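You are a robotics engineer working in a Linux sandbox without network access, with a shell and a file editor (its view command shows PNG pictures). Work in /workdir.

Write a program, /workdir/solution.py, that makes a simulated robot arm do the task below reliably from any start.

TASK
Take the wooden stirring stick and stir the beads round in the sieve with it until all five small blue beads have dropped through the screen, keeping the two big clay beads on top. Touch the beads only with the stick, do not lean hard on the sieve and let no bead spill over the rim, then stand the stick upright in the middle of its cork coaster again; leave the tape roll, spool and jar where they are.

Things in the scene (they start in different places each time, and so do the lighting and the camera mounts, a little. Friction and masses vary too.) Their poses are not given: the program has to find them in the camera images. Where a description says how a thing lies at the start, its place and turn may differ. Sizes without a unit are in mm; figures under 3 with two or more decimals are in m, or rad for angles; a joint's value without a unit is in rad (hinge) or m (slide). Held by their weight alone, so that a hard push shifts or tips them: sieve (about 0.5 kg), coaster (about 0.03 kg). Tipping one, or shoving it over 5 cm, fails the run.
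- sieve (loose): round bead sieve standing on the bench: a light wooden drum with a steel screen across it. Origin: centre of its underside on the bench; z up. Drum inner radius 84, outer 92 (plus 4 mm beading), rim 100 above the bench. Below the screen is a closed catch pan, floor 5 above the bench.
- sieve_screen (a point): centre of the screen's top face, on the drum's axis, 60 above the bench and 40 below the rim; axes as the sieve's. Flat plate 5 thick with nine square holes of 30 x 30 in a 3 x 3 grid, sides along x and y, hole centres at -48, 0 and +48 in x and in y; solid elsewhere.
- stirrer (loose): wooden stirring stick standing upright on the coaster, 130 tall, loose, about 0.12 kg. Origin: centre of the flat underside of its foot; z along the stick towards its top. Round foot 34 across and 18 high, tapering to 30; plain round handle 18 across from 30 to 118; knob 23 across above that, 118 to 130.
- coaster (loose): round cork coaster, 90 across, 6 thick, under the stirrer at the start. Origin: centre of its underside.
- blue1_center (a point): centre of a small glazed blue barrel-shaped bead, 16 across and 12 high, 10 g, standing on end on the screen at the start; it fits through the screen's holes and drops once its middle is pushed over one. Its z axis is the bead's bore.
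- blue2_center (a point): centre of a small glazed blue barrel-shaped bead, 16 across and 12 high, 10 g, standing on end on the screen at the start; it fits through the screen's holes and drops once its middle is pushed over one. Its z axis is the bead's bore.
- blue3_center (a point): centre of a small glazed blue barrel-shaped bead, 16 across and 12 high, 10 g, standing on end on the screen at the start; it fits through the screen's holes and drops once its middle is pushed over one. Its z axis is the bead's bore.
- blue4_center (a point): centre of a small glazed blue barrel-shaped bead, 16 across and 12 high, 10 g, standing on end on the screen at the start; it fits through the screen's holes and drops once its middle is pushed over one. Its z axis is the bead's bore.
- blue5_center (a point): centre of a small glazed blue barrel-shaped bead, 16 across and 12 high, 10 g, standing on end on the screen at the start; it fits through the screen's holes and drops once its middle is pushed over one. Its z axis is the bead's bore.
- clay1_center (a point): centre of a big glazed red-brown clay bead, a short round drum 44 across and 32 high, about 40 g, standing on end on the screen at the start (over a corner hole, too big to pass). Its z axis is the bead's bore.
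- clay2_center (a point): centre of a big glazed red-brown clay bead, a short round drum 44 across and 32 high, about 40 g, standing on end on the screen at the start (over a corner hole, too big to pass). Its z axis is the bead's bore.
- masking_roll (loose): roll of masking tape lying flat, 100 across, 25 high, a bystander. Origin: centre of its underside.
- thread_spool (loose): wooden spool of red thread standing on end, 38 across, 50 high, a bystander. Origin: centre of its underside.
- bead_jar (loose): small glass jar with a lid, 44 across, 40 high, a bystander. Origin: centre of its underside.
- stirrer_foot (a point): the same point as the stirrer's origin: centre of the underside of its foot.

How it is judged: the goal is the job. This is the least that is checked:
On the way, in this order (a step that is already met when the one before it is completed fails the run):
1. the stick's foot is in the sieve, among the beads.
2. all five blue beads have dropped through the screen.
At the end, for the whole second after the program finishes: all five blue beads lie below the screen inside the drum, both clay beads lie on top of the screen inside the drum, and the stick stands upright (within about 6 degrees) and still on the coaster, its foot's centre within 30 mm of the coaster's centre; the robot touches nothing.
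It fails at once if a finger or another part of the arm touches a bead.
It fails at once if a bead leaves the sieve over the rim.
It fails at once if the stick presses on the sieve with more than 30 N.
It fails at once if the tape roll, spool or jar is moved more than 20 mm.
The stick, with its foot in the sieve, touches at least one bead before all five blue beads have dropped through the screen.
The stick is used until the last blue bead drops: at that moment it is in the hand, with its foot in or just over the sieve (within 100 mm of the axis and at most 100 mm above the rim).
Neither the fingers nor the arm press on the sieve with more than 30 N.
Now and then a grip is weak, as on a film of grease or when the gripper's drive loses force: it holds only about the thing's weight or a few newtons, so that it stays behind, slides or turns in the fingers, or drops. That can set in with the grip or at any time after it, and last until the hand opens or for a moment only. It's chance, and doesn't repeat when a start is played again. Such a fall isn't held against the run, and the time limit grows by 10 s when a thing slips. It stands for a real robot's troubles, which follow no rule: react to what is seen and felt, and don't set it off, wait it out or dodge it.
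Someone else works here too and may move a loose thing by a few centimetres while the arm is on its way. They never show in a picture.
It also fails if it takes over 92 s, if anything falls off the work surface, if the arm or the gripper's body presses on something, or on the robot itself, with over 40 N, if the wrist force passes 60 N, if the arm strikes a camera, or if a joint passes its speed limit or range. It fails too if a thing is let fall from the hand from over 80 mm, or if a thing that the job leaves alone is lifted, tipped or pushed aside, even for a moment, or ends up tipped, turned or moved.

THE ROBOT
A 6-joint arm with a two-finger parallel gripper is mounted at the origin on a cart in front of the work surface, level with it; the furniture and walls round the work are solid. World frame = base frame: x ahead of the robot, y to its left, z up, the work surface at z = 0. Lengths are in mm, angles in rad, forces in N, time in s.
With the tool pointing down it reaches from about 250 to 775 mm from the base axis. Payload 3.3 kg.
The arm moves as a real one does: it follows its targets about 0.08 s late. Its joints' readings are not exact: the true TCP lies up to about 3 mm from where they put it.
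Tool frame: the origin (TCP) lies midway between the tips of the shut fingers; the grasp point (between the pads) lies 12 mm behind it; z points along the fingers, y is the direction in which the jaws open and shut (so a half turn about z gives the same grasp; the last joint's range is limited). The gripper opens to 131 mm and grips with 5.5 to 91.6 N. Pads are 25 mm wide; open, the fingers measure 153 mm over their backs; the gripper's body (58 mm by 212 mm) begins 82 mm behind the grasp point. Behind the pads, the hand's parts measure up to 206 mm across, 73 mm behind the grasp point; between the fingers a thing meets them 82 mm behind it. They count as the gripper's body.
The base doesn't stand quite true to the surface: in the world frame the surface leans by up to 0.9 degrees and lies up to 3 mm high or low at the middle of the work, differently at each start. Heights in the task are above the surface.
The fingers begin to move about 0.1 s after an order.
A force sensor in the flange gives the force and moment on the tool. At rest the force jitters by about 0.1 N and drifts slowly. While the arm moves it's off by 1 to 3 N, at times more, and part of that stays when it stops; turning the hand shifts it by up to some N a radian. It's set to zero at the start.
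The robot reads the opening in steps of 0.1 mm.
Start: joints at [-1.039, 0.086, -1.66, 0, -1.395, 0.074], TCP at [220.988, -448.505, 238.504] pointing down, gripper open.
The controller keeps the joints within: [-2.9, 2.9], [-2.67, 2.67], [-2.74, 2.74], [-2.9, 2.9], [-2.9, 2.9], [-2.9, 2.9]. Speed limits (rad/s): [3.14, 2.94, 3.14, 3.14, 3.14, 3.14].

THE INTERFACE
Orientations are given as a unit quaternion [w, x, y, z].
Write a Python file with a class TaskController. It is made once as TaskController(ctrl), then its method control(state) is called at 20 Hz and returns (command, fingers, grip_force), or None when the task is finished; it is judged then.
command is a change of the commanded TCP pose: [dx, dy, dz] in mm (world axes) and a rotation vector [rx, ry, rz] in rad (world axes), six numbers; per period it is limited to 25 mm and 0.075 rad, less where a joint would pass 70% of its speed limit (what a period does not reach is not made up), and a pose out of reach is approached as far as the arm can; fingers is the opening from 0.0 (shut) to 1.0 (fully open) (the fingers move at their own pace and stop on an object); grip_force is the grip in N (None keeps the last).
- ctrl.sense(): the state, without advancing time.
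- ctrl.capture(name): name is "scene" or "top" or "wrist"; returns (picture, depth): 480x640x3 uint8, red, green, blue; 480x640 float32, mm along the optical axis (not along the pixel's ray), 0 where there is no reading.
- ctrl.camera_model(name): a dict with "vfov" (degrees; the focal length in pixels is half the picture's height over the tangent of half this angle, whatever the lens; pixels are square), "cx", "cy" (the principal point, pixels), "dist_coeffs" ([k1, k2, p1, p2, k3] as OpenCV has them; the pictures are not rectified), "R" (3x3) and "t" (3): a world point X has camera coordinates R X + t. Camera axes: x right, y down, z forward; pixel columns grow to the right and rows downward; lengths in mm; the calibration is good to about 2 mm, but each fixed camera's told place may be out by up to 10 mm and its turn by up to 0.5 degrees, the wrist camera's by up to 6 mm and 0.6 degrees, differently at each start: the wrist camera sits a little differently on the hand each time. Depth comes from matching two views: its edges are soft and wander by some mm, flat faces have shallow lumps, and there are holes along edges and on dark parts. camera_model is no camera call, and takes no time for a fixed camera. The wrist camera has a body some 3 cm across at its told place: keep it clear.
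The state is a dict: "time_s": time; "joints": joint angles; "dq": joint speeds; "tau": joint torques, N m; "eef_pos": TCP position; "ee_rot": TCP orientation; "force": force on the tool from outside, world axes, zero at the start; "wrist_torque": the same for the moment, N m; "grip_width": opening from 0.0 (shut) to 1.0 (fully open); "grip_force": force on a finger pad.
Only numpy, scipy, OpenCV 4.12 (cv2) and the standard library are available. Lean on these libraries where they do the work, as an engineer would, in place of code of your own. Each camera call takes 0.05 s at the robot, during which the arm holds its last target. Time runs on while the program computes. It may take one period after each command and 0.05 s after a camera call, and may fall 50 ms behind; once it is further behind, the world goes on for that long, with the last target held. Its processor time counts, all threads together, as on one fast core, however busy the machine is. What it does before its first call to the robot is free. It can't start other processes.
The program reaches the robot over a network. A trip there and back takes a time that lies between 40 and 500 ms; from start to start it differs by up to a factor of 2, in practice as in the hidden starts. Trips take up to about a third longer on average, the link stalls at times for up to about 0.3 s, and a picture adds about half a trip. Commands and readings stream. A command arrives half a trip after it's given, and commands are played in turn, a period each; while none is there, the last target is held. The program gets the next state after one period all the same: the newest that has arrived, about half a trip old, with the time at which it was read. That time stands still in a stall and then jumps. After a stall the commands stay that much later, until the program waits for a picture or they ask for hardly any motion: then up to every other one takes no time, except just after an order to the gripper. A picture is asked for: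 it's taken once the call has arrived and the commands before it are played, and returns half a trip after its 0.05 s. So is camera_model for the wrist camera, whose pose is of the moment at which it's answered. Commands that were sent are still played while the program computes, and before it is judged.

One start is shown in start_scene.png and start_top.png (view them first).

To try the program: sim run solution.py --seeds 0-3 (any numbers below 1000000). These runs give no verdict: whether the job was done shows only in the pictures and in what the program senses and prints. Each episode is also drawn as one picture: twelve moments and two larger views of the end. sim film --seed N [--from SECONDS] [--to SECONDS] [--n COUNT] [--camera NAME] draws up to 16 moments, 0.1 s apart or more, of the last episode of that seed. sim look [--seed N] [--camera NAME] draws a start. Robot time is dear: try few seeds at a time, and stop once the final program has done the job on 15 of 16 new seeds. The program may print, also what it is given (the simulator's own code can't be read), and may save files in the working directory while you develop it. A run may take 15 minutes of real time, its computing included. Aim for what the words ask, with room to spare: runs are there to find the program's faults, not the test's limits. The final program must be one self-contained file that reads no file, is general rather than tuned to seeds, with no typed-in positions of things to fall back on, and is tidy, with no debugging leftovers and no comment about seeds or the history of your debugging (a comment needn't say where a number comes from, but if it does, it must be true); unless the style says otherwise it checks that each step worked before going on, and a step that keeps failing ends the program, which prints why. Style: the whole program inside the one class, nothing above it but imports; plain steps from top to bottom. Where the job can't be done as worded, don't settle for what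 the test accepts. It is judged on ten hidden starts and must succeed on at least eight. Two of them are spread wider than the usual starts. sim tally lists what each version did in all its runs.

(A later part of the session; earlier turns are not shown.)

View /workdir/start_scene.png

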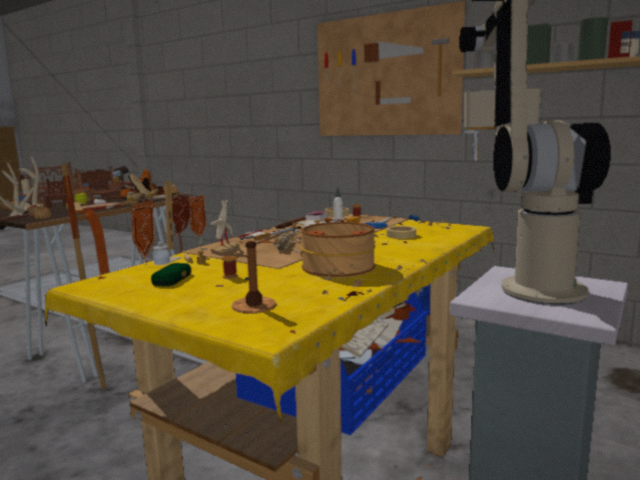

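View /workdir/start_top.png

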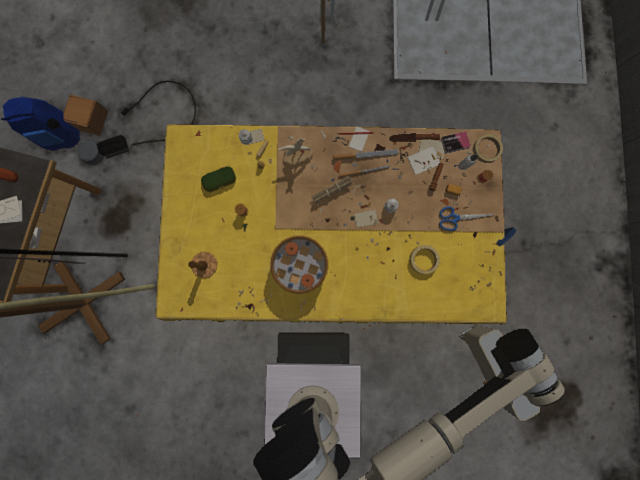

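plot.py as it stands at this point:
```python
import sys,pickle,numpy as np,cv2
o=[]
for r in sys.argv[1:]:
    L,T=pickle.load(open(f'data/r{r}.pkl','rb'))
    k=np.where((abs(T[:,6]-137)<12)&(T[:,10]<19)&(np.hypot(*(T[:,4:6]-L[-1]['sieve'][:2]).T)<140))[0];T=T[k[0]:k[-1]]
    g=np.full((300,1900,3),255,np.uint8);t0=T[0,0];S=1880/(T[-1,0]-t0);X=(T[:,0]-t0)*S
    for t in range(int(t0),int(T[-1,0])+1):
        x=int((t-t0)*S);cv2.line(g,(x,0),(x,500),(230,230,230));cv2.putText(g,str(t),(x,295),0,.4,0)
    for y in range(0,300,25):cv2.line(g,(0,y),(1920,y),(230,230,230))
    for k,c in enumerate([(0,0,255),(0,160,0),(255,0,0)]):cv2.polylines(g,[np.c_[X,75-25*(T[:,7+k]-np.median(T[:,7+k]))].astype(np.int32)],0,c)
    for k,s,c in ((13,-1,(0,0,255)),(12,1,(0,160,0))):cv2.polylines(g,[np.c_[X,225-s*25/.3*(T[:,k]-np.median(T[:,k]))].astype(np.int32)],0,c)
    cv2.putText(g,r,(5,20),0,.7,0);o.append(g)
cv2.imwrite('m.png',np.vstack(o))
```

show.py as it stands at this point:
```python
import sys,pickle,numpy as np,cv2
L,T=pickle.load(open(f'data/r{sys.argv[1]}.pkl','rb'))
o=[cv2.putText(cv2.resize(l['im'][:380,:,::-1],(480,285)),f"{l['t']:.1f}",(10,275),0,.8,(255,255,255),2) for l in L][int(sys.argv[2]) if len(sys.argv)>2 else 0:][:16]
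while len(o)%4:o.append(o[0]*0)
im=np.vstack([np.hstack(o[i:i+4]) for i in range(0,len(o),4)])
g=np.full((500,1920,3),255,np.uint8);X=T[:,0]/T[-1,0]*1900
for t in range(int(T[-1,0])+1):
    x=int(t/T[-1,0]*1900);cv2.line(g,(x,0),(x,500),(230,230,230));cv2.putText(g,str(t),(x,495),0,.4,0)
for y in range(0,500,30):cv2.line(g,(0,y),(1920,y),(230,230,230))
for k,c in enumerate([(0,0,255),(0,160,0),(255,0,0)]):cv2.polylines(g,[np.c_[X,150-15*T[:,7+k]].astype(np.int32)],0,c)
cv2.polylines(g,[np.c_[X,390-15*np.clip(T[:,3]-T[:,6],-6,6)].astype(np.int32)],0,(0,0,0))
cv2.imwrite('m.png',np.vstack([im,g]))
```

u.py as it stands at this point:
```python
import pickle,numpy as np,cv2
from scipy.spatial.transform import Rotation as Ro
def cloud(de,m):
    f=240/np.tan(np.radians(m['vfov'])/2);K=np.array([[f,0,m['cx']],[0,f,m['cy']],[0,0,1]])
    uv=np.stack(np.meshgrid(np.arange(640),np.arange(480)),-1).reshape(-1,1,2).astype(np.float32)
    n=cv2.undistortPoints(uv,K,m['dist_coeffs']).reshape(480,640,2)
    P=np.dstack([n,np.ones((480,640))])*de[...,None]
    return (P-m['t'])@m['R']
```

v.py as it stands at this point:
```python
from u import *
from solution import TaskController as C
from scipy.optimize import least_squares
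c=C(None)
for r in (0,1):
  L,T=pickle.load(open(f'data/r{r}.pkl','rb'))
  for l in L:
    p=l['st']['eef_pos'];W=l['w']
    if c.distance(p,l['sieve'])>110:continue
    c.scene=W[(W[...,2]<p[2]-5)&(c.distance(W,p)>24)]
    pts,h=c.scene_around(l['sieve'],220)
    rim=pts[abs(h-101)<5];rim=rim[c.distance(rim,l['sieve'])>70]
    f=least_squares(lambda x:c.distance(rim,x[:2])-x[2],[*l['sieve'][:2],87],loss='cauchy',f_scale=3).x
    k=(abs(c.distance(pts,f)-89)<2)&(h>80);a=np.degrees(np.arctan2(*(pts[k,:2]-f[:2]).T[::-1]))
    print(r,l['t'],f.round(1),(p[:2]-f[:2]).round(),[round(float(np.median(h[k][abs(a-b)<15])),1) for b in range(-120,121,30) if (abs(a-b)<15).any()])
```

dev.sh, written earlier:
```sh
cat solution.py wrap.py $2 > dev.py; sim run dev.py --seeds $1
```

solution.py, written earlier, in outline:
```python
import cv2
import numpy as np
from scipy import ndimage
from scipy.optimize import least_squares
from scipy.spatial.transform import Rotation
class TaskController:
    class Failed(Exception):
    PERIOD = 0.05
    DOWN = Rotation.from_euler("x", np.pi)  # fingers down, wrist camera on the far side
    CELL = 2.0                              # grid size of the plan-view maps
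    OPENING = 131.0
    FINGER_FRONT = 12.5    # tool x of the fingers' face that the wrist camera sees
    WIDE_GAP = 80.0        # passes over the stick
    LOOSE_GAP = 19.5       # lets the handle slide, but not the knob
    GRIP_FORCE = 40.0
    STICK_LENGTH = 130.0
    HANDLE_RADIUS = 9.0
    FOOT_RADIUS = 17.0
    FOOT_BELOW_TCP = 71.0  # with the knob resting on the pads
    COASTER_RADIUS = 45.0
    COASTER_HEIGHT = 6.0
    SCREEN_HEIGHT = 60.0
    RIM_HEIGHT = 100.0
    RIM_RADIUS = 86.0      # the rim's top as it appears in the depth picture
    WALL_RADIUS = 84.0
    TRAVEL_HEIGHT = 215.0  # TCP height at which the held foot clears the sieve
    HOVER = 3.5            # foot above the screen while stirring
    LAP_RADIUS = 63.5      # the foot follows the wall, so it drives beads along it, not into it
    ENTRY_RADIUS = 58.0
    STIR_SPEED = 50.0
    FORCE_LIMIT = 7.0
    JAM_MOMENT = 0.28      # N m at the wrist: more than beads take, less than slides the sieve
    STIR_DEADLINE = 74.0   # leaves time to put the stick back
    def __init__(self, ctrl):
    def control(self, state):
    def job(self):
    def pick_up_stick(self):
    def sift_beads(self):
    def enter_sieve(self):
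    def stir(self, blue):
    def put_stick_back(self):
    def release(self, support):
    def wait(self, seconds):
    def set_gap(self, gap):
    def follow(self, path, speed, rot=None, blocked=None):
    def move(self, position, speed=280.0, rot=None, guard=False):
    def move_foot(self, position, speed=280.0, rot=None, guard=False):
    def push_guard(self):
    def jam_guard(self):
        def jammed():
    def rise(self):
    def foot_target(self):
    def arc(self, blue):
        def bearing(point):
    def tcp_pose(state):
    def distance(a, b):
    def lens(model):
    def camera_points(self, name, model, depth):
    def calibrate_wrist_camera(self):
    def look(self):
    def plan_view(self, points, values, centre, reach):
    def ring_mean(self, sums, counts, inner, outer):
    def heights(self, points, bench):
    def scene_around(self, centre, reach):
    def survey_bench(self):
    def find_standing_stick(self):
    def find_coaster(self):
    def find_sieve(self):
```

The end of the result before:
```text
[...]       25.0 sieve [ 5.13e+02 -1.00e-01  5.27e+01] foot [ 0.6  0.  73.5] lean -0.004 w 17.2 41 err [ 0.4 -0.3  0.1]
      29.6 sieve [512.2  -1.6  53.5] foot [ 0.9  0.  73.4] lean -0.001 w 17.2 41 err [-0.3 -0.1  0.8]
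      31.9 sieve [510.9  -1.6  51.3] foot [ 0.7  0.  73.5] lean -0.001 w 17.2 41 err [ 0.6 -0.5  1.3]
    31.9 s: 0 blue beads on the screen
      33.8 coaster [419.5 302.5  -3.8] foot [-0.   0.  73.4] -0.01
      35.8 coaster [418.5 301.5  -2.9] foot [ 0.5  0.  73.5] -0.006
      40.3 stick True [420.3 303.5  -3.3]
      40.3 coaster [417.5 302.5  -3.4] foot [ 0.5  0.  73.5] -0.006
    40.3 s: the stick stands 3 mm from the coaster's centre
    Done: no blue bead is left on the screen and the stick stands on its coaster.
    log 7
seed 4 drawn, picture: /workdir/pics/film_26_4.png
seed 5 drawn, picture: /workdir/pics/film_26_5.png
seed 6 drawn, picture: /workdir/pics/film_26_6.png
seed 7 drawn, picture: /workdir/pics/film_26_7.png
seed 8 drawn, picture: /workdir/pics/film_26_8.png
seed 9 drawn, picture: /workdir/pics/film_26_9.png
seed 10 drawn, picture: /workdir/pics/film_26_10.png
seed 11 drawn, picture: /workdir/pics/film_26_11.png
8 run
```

```bash
cd /workdir; sed -n '/^seed 6: /,/^seed 7/p' o.txt | grep -A1 sieve | cut -c1-100;  python3 plot.py 3 2 4 6; cp m.png m2.png;python3 show.py 3 4
```

View /workdir/m2.png

View /workdir/m.png

```text
      11.3 sieve [512.2  37.   65.9] foot [-1.3  0.  67.1] lean -0.026 w 17.5 35 err [0.5 0.5 0.9]
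         blue [[56, 43, 10], [38, -60, 8], [4, 34, 9], [-44, 59, 12], [-63, -37, 10]]
--
      13.0 sieve [513.2  37.2  66.8] foot [-1.3  0.  67.1] lean -0.025 w 17.5 35 err [-0.6 -0.7 -0.7
      15.7 sieve [514.7  37.3  67.5] foot [-1.8  0.  67.1] lean -0.031 w 17.5 35 err [ 0.4 -0.3  0.1
         blue [[57, 41, 10], [39, -61, 9], [5, 32, 10], [-43, 58, 11]]
--
      18.5 sieve [516.5  36.7  67. ] foot [-0.9  0.  66.8] lean -0.021 w 17.4 42 err [0.3 0.2 0.1]
         blue [[45, 63, 12], [9, 36, 12]]
      20.8 sieve [516.1  37.   67.2] foot [-2.1  0.  66.6] lean -0.036 w 17.4 42 err [-0.4 -0.2  0.6
         blue [[43, 65, 12], [5, 32, 11], [-43, 58, 11]]
--
      23.3 sieve [510.4  36.9  66.2] foot [-1.5  0.  66.7] lean -0.028 w 17.4 42 err [0.2 0.2 0.4]
         blue [[43, 63, 11], [5, 32, 11], [-41, 59, 12]]
      25.4 sieve [512.4  37.7  67.3] foot [-1.5  0.  66.6] lean -0.027 w 17.4 42 err [ 0.5 -0.2  0.1
         blue [[44, 65, 11], [5, 32, 10], [-42, 59, 12]]
--
      28.1 sieve [513.6  36.9  67. ] foot [-1.1  0.  66.7] lean -0.024 w 17.4 42 err [0.3 0.3 0.3]
         blue [[47, 61, 12], [10, 35, 12]]
      30.4 sieve [513.2  37.2  67.3] foot [-2.1  0.  66.7] lean -0.037 w 17.4 42 err [-0.2 -0.2  0.7
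         blue [[44, 65, 11], [6, 32, 11], [-42, 59, 12]]
      36.8 sieve [512.5  36.4  66.6] foot [-1.6  0.  66.2] lean -0.028 w 17.2 41 err [0.2 0.2 0.3]
         blue [[71, 16, 10]]
--
      39.6 sieve [515.   36.7  67. ] foot [-1.9  0.  66.1] lean -0.033 w 17.2 41 err [-0.1 -0.8  1. 
         blue []
--
      40.9 sieve [516.4  36.7  67.1] foot [-1.4  0.  66.2] lean -0.029 w 17.2 41 err [-0.   0.   0.4
         blue []
      43.1 sieve [513.3  36.9  65.5] foot [-1.3  0.  66. ] lean -0.025 w 17.2 41 err [ 0.7 -0.5  1.2
         blue []
```

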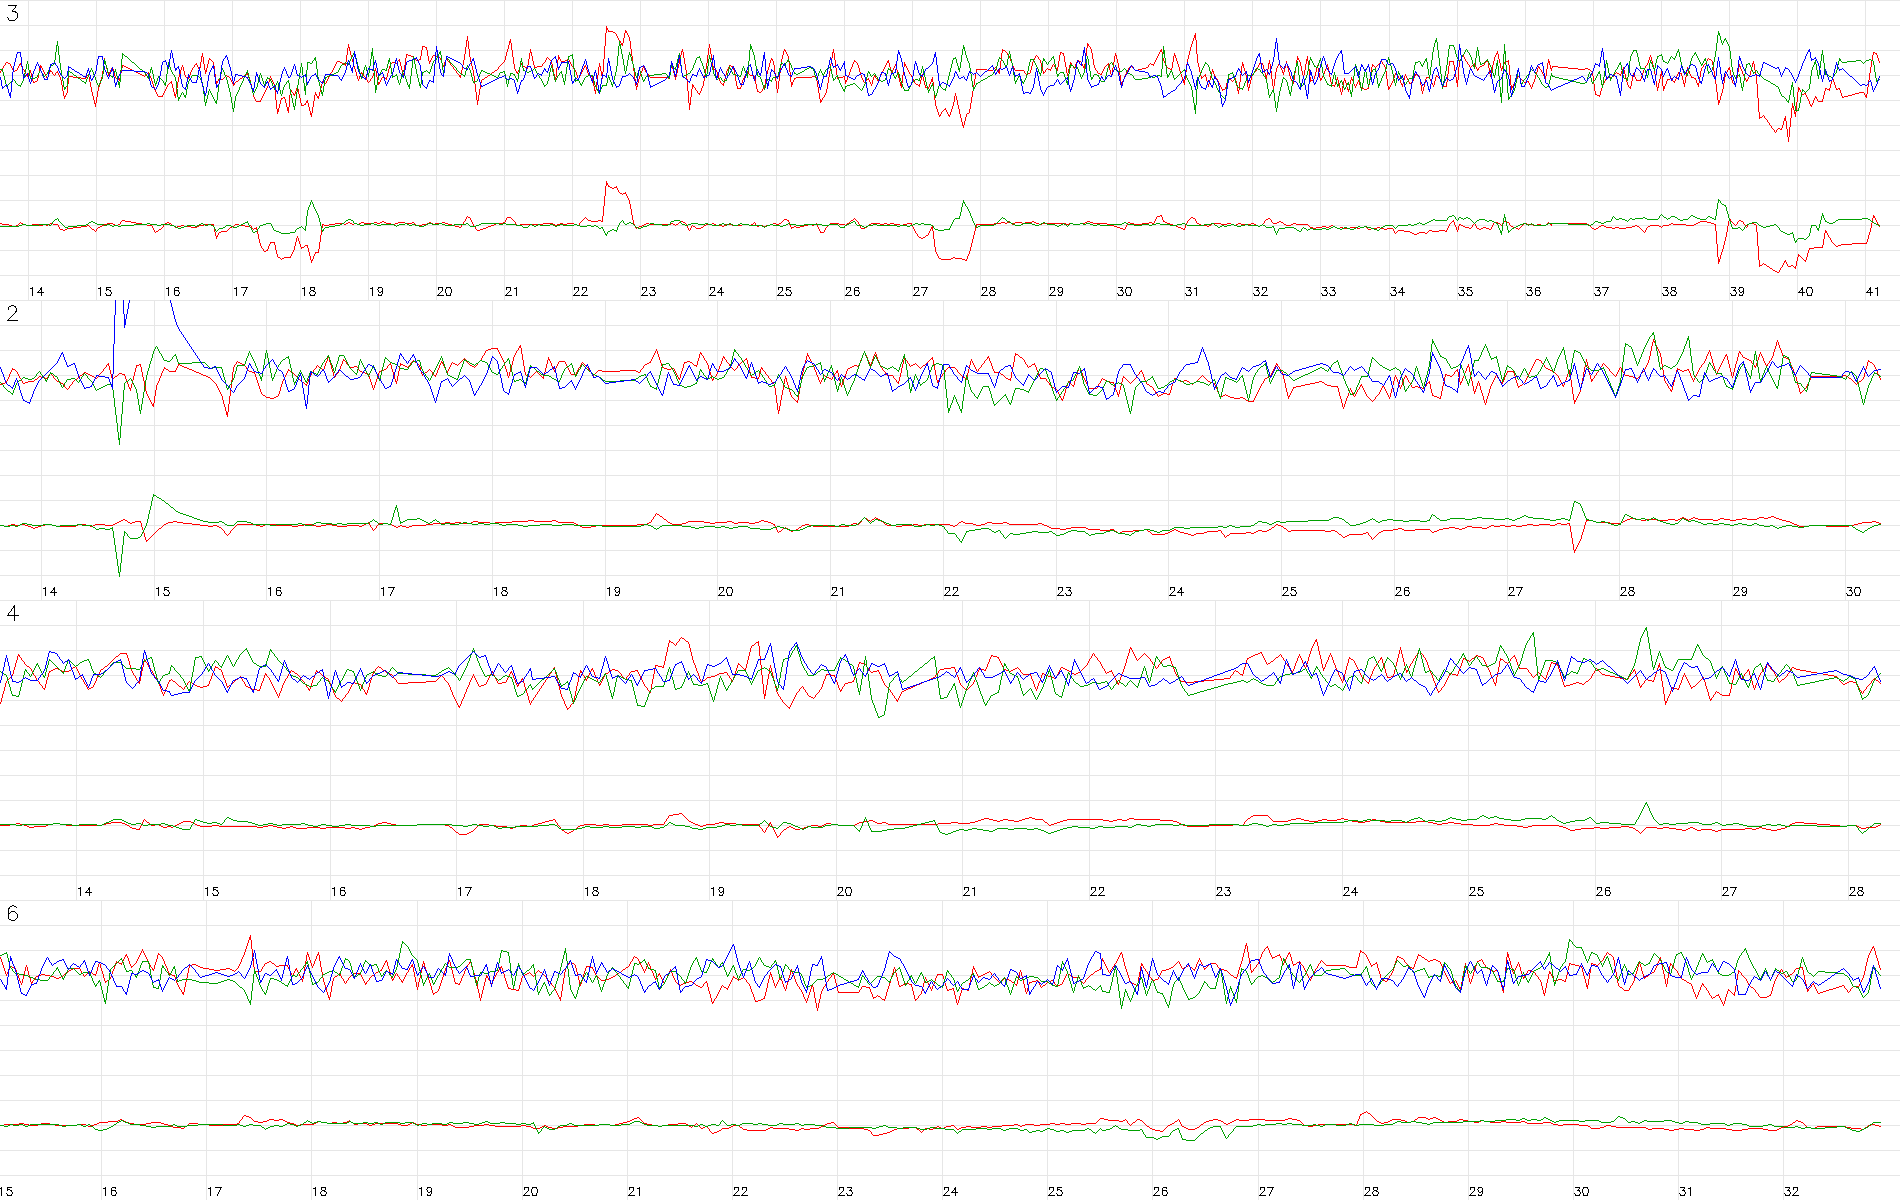

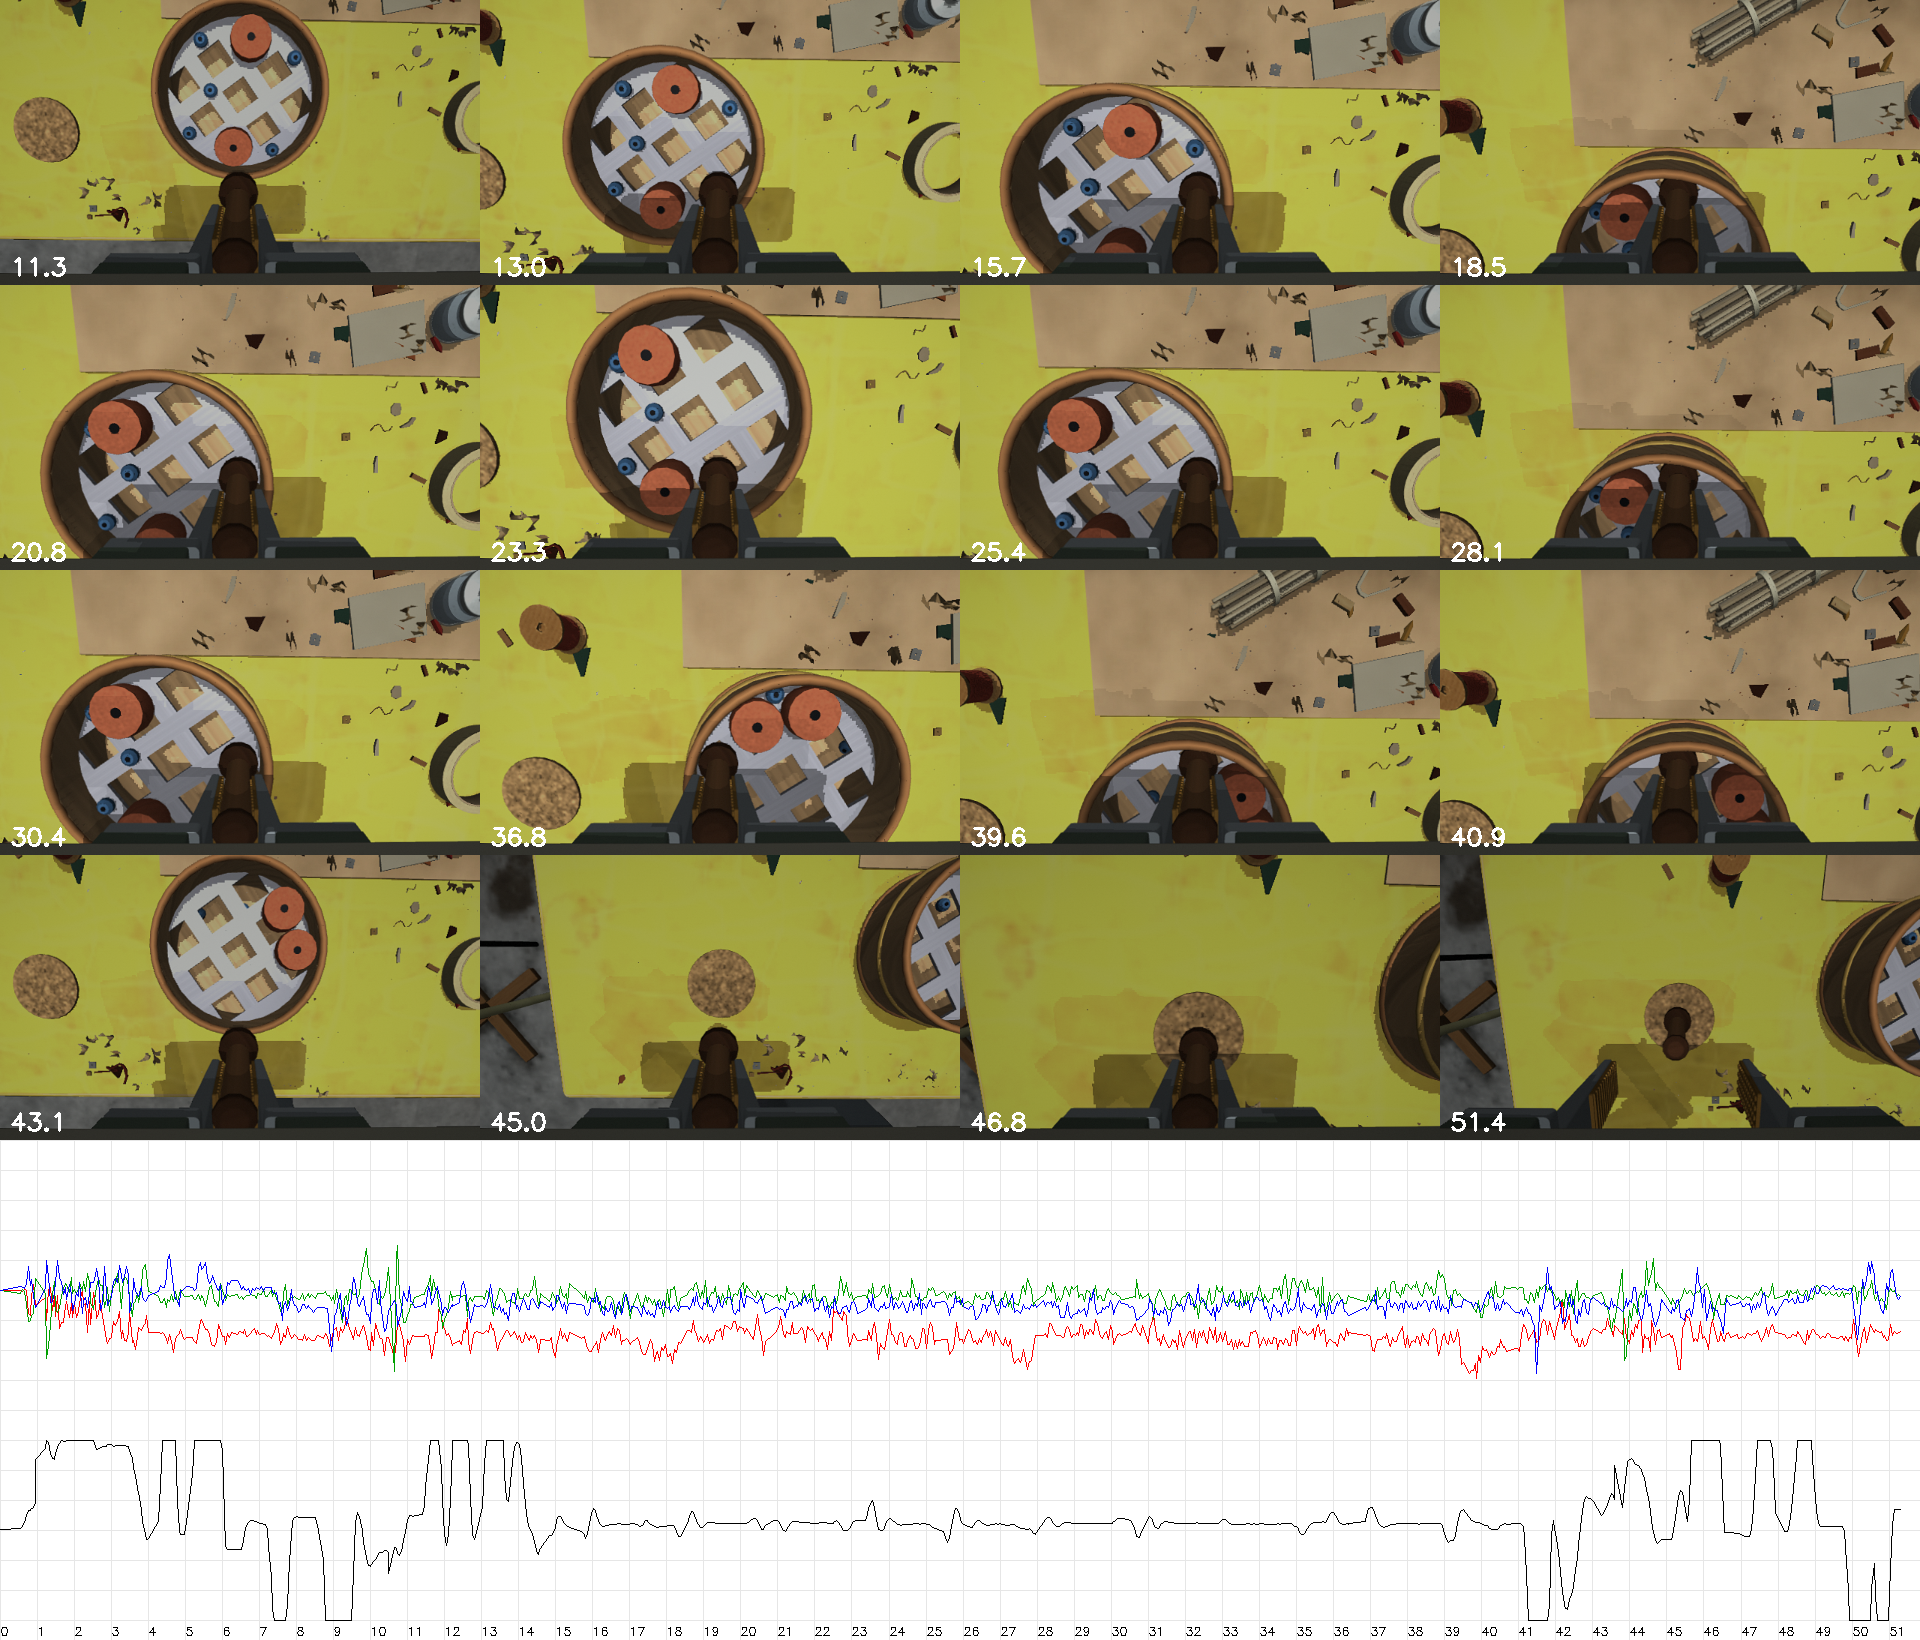

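```bash
cd /workdir; python3 - <<'E'
import pickle,numpy as np,cv2
np.set_printoptions(suppress=True,linewidth=200)
L,T=pickle.load(open('data/r2.pkl','rb'))
print(T[(T[:,0]>14)&(T[:,0]<15.2)][:,:10].round(2))
cv2.imwrite('m.png',np.hstack([l['im'][:380,:,::-1] for l in L[4:7]]))
E
cat > cal.py <<'E'
_B2=TaskController
class TaskController(_B2):
    def touch(s,d,n,test):
        yield from s.wait(.5);f0,t0=s.state['force'],s.state['wrist_torque']
        for _ in range(n):
            s.target=s.target+d;yield np.r_[d,0,0,0]
            if test(s.state['force']-f0,s.state['wrist_torque']-t0):break
        p,R=s.tcp_pose(s.state);r=p+R.apply(s.foot)
        yield from s.move(s.target-np.array(d)*12,40)
        return r
    def sift_beads(s):
        yield from s.move([s.sieve[0]-88,s.sieve[1],230]);yield from s.look();s.check_stick_held();s.find_sieve()
        yield from s.move([s.sieve[0]-88,s.sieve[1],230]);yield from s.look();s.check_stick_held();s.find_sieve()
        c=s.sieve.copy();spot=s.find_free_spot()
        yield from s.move_foot([*spot[:2],140]);yield from s.move_foot(spot+[0,0,50]);yield from s.look();s.find_sieve()
        yield from s.move_foot(spot+[0,0,6],60)
        r=yield from s.touch([0,0,-.15],90,lambda f,t:f[2]>2.5);print('SCREEN contact minus survey',(r-c)[2].round(1),'minus entry',(r-s.sieve)[2].round(1))
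        yield from s.move_foot(spot+[0,0,35.5],60);o=[]
        for d in ([1,0,0],[-1,0,0],[0,1,0],[0,-1,0]):
            d=np.array(d);yield from s.move_foot(c+d*60+[0,0,35.5],120)
            r=yield from s.touch(d*.25,70,lambda f,t:np.linalg.norm(t[:2])>.1);o.append(round(float((r-c)@d),1))
        print('WALL +x -x +y -y',o)
        yield from s.rise()
    def put_stick_back(s):
        yield from s.wait(.1)
E
sh dev.sh 4-7 cal.py | grep -v stick
```

View /workdir/m.png

```text
[[ 14.04 530.28 117.83 145.46 529.89 117.8  140.08  -1.64   0.59  -0.96]
 [ 14.08 530.51 117.88 144.82 529.89 117.8  138.74  -1.44   0.95  -0.81]
 [ 14.14 530.45 117.87 143.28 529.89 117.8  137.4   -1.77   0.76  -0.52]
 [ 14.19 530.24 117.8  141.67 529.89 117.8  136.25  -1.84   0.37  -0.14]
 [ 14.23 530.05 117.76 140.33 529.89 117.8  135.58  -2.07   0.69  -0.68]
 [ 14.29 529.92 117.72 138.54 529.89 117.8  135.39  -1.75   0.71  -0.55]
 [ 14.33 529.88 117.71 137.4  529.89 118.14 135.39  -1.61   0.57  -1.06]
 [ 14.38 529.8  117.69 136.28 529.89 119.38 135.39  -1.4    0.91  -1.57]
 [ 14.44 529.71 117.65 135.56 529.89 121.51 135.39  -1.53   0.59  -1.49]
 [ 14.49 529.7  117.68 135.43 529.88 123.98 135.39  -1.66   0.25  -1.04]
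 [ 14.53 529.63 118.02 135.42 529.88 126.46 135.39  -1.41   0.36  -1.08]
 [ 14.59 529.27 119.37 135.18 528.56 128.25 135.39  -1.04   0.5   -1.12]
 [ 14.63 528.8  120.95 134.78 526.5  129.61 135.39  -1.68   0.45  -1.56]
 [ 14.69 528.17 123.62 134.18 526.59 129.29 135.33  -1.44  -1.91   7.6 ]
 [ 14.74 527.98 126.09 134.32 526.88 128.24 135.12  -1.48   0.52   0.87]
 [ 14.79 527.46 128.26 134.31 527.34 126.61 134.79  -2.12   0.74   2.35]
 [ 14.84 527.14 129.57 134.32 527.79 124.99 134.46  -1.14   0.28   2.54]
 [ 14.88 527.12 129.68 134.32 528.08 123.94 134.25  -1.1   -0.68   2.79]
 [ 14.93 527.18 129.66 134.31 528.17 123.62 134.18  -2.26   0.8    2.96]
 [ 14.99 527.57 128.82 134.29 528.17 123.62 134.18  -2.78   1.77   3.5 ]
 [ 15.02 527.89 127.92 134.26 528.17 123.62 134.18  -1.99   1.99   3.04]
 [ 15.09 528.25 126.18 134.25 528.17 123.62 134.18  -1.21   1.44   3.49]
 [ 15.13 528.29 125.43 134.26 528.17 123.62 134.18  -1.38   1.42   2.23]
 [ 15.19 528.2  124.79 134.25 528.17 123.62 134.18  -1.38   1.68   1.15]]
seed 4: ran (35.74 s, 0.52 s of it while the program computed)
  peaks (forces smoothed over 0.04 s; joint_speed as a share of its limit): {'wrist_N': 3.81, 'joint_speed': 0.3}
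  printed:
      12.6 sieve [494.6 -93.1  58.7] foot [-1.1  0.  75.7] lean -0.019 w 17.5 35 err [-0.2  0.3  0.5]
      13.5 sieve [494.7 -92.7  58.8] foot [-1.3  0.  75.6] lean -0.02 w 17.5 35 err [-0.1 -0.5  0.4]
      15.1 sieve [495.1 -93.9  58.8] foot [-1.3  0.  75.6] lean -0.02 w 17.5 35 err [-0.3  0.5 -0.2]
    SCREEN contact minus survey 0.6 minus entry 0.6
    WALL +x -x +y -y [67.1, 68.4, 66.8, 67.9]
    log 10
seed 5: ran (34.93 s, 0.53 s of it while the program computed)
  peaks (forces smoothed over 0.04 s; joint_speed as a share of its limit): {'wrist_N': 3.75, 'joint_speed': 0.25}
  printed:
      11.8 sieve [510.6 -31.6  55.5] foot [-0.4  0.  74. ] lean -0.015 w 17.5 35 err [ 0.1 -0.4  1.2]
      12.8 sieve [510.5 -31.9  55.5] foot [-0.9  0.  74. ] lean -0.019 w 17.5 35 err [-0.1 -0.2  0.1]
      14.4 sieve [510.4 -32.2  55.6] foot [-0.9  0.  74. ] lean -0.019 w 17.5 35 err [-0.6 -0.  -0.6]
    SCREEN contact minus survey 0.9 minus entry 0.8
    WALL +x -x +y -y [66.3, 68.9, 68.2, 66.2]
    log 11
seed 6: ran (34.43 s, 0.47 s of it while the program computed)
  peaks (forces smoothed over 0.04 s; joint_speed as a share of its limit): {'wrist_N': 10.94, 'joint_speed': 0.26}
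  printed:
      11.4 sieve [512.   37.1  65.9] foot [-2.2  0.  66.9] lean -0.027 w 17.5 35 err [0.5 0.  0.9]
      12.2 sieve [512.1  37.1  65.9] foot [-2.  0. 67.] lean -0.026 w 17.5 35 err [-0.  -0.5  0.3]
      13.9 sieve [513.2  37.2  66.9] foot [-2.  0. 67.] lean -0.026 w 17.5 35 err [-0.3 -0.4 -0.1]
    SCREEN contact minus survey 1.3 minus entry 0.3
    WALL +x -x +y -y [66.4, 68.6, 67.0, 67.4]
    log 8
seed 7: ran (32.92 s, 0.63 s of it while the program computed)
  peaks (forces smoothed over 0.04 s; joint_speed as a share of its limit): {'wrist_N': 6.86, 'joint_speed': 0.29}
  printed:
      11.2 sieve [490.7  77.2  59.1] foot [-0.3  0.  71. ] lean -0.013 w 17.5 35 err [-0.1  0.   1. ]
      12.2 sieve [490.   77.2  58.9] foot [-0.4  0.  71.1] lean -0.01 w 17.5 35 err [ 0.4 -0.8  0.5]
      14.2 sieve [492.3  76.3  60.9] foot [-0.4  0.  71.1] lean -0.01 w 17.5 35 err [-0.6 -0.3 -0.4]
    SCREEN contact minus survey 4.2 minus entry 2.2
    WALL +x -x +y -y [66.7, 68.1, 66.7, 66.9]
    log 9
seed 4 drawn, picture: /workdir/pics/film_30_4.png
seed 5 drawn, picture: /workdir/pics/film_30_5.png
seed 6 drawn, picture: /workdir/pics/film_30_6.png
seed 7 drawn, picture: /workdir/pics/film_30_7.png
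4 run
```

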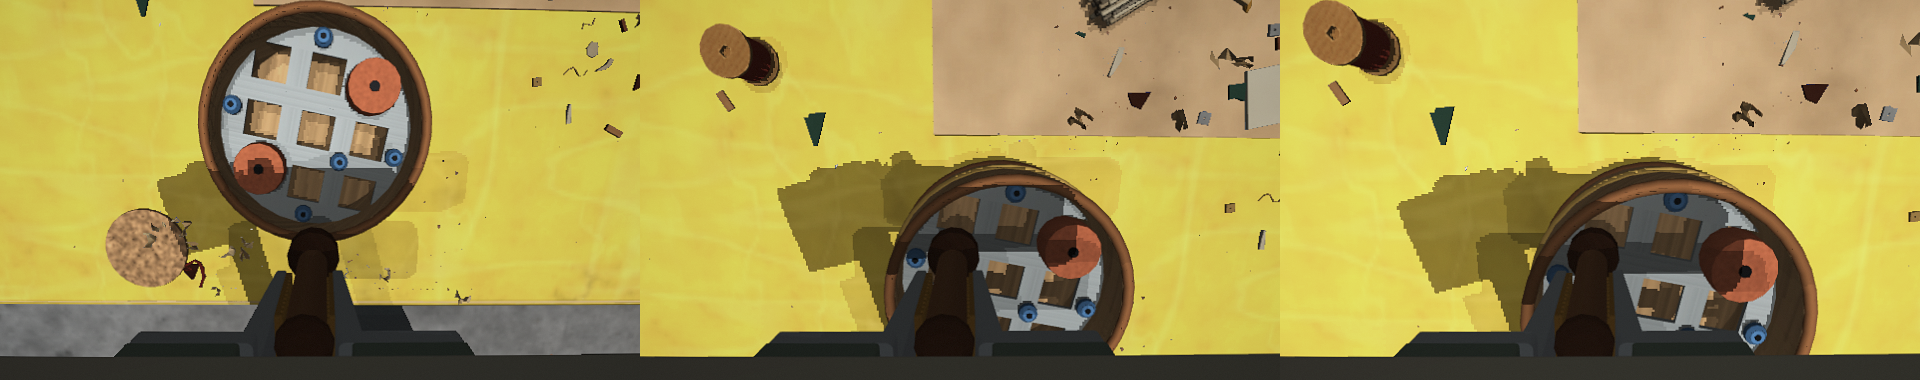

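```bash
cd /workdir; cat > v.py <<'E'
from u import *
from solution import TaskController as C
c=C(None)
def plane(b,t=(8,4,2.5,2.5)):
    A=np.c_[b[:,:2],np.ones(len(b))];k=np.ones(len(b),bool)
    for tol in t:
        p=np.linalg.lstsq(A[k],b[k,2],rcond=None)[0];k=abs(A@p-b[:,2])<tol
    return p
for r,zc in ((10,59.3),(11,56.4),(8,67.2),(9,63.1)):
  L,T=pickle.load(open(f'data/r{r}.pkl','rb'))
  spot=L[-1]['st']['eef_pos']
  print(r,(spot-L[-1]['sieve']).round())
  for l in L[-3:]:
    W=l['w'].astype(float).reshape(-1,3);d=c.distance(W,l['sieve'])
    p=plane(W[(d<220)&(abs(W[:,2])<20)]);p2=plane(W[(d<220)&(d>110)&(abs(W[:,2])<20)]);h=W[:,2]-W[:,:2]@p2[:2]-p2[2]
    k=(d<72)&(abs(h-60)<4)
    print('  ',p[:2].round(4),p2[:2].round(4),'contact - pred',(zc-60-p@[*spot[:2],1]).round(1),(zc-60-p2@[*spot[:2],1]).round(1),'screen h',np.percentile(h[k],[25,50,75]).round(1))
E
python3 v.py
```

```text
10 [-52.  29. 125.]
   [-0.0131  0.0043] [-0.0133  0.0043] contact - pred -1.3 -1.3 screen h [58.3 59.  59.6]
   [-0.0128  0.0042] [-0.0131  0.0042] contact - pred -1.3 -1.3 screen h [58.3 59.  59.7]
   [-0.0083  0.0033] [-0.0088  0.0035] contact - pred -1.4 -1.4 screen h [58.  58.7 59.3]
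11 [-47.  35. 123.]
   [0.0009 0.0167] [0.0002 0.0168] contact - pred -0.8 -0.8 screen h [58.2 58.9 59.6]
   [0.0002 0.0166] [-0.0004  0.0167] contact - pred -0.8 -0.7 screen h [58.3 59.  59.6]
   [0.0053 0.0157] [0.0049 0.0159] contact - pred -1.0 -0.9 screen h [58.  58.6 59.3]
8 [-30. -50. 116.]
   [-0.0149  0.0102] [-0.0155  0.0103] contact - pred 0.3 0.3 screen h [58.4 59.  59.7]
   [-0.0153  0.0098] [-0.0158  0.0099] contact - pred 0.3 0.4 screen h [58.4 59.1 59.7]
   [-0.0083  0.0094] [-0.0084  0.0094] contact - pred -0.8 -0.8 screen h [58.1 58.7 59.4]
9 [ 37.  42. 119.]
   [-0.002   0.0152] [-0.0021  0.0152] contact - pred 3.0 3.0 screen h [58.8 59.5 60.2]
   [-0.0027  0.0148] [-0.0027  0.0148] contact - pred 3.2 3.2 screen h [58.8 59.5 60.2]
   [0.0067 0.0124] [0.0069 0.0124] contact - pred 0.9 0.9 screen h [58.8 59.5 60.2]
```

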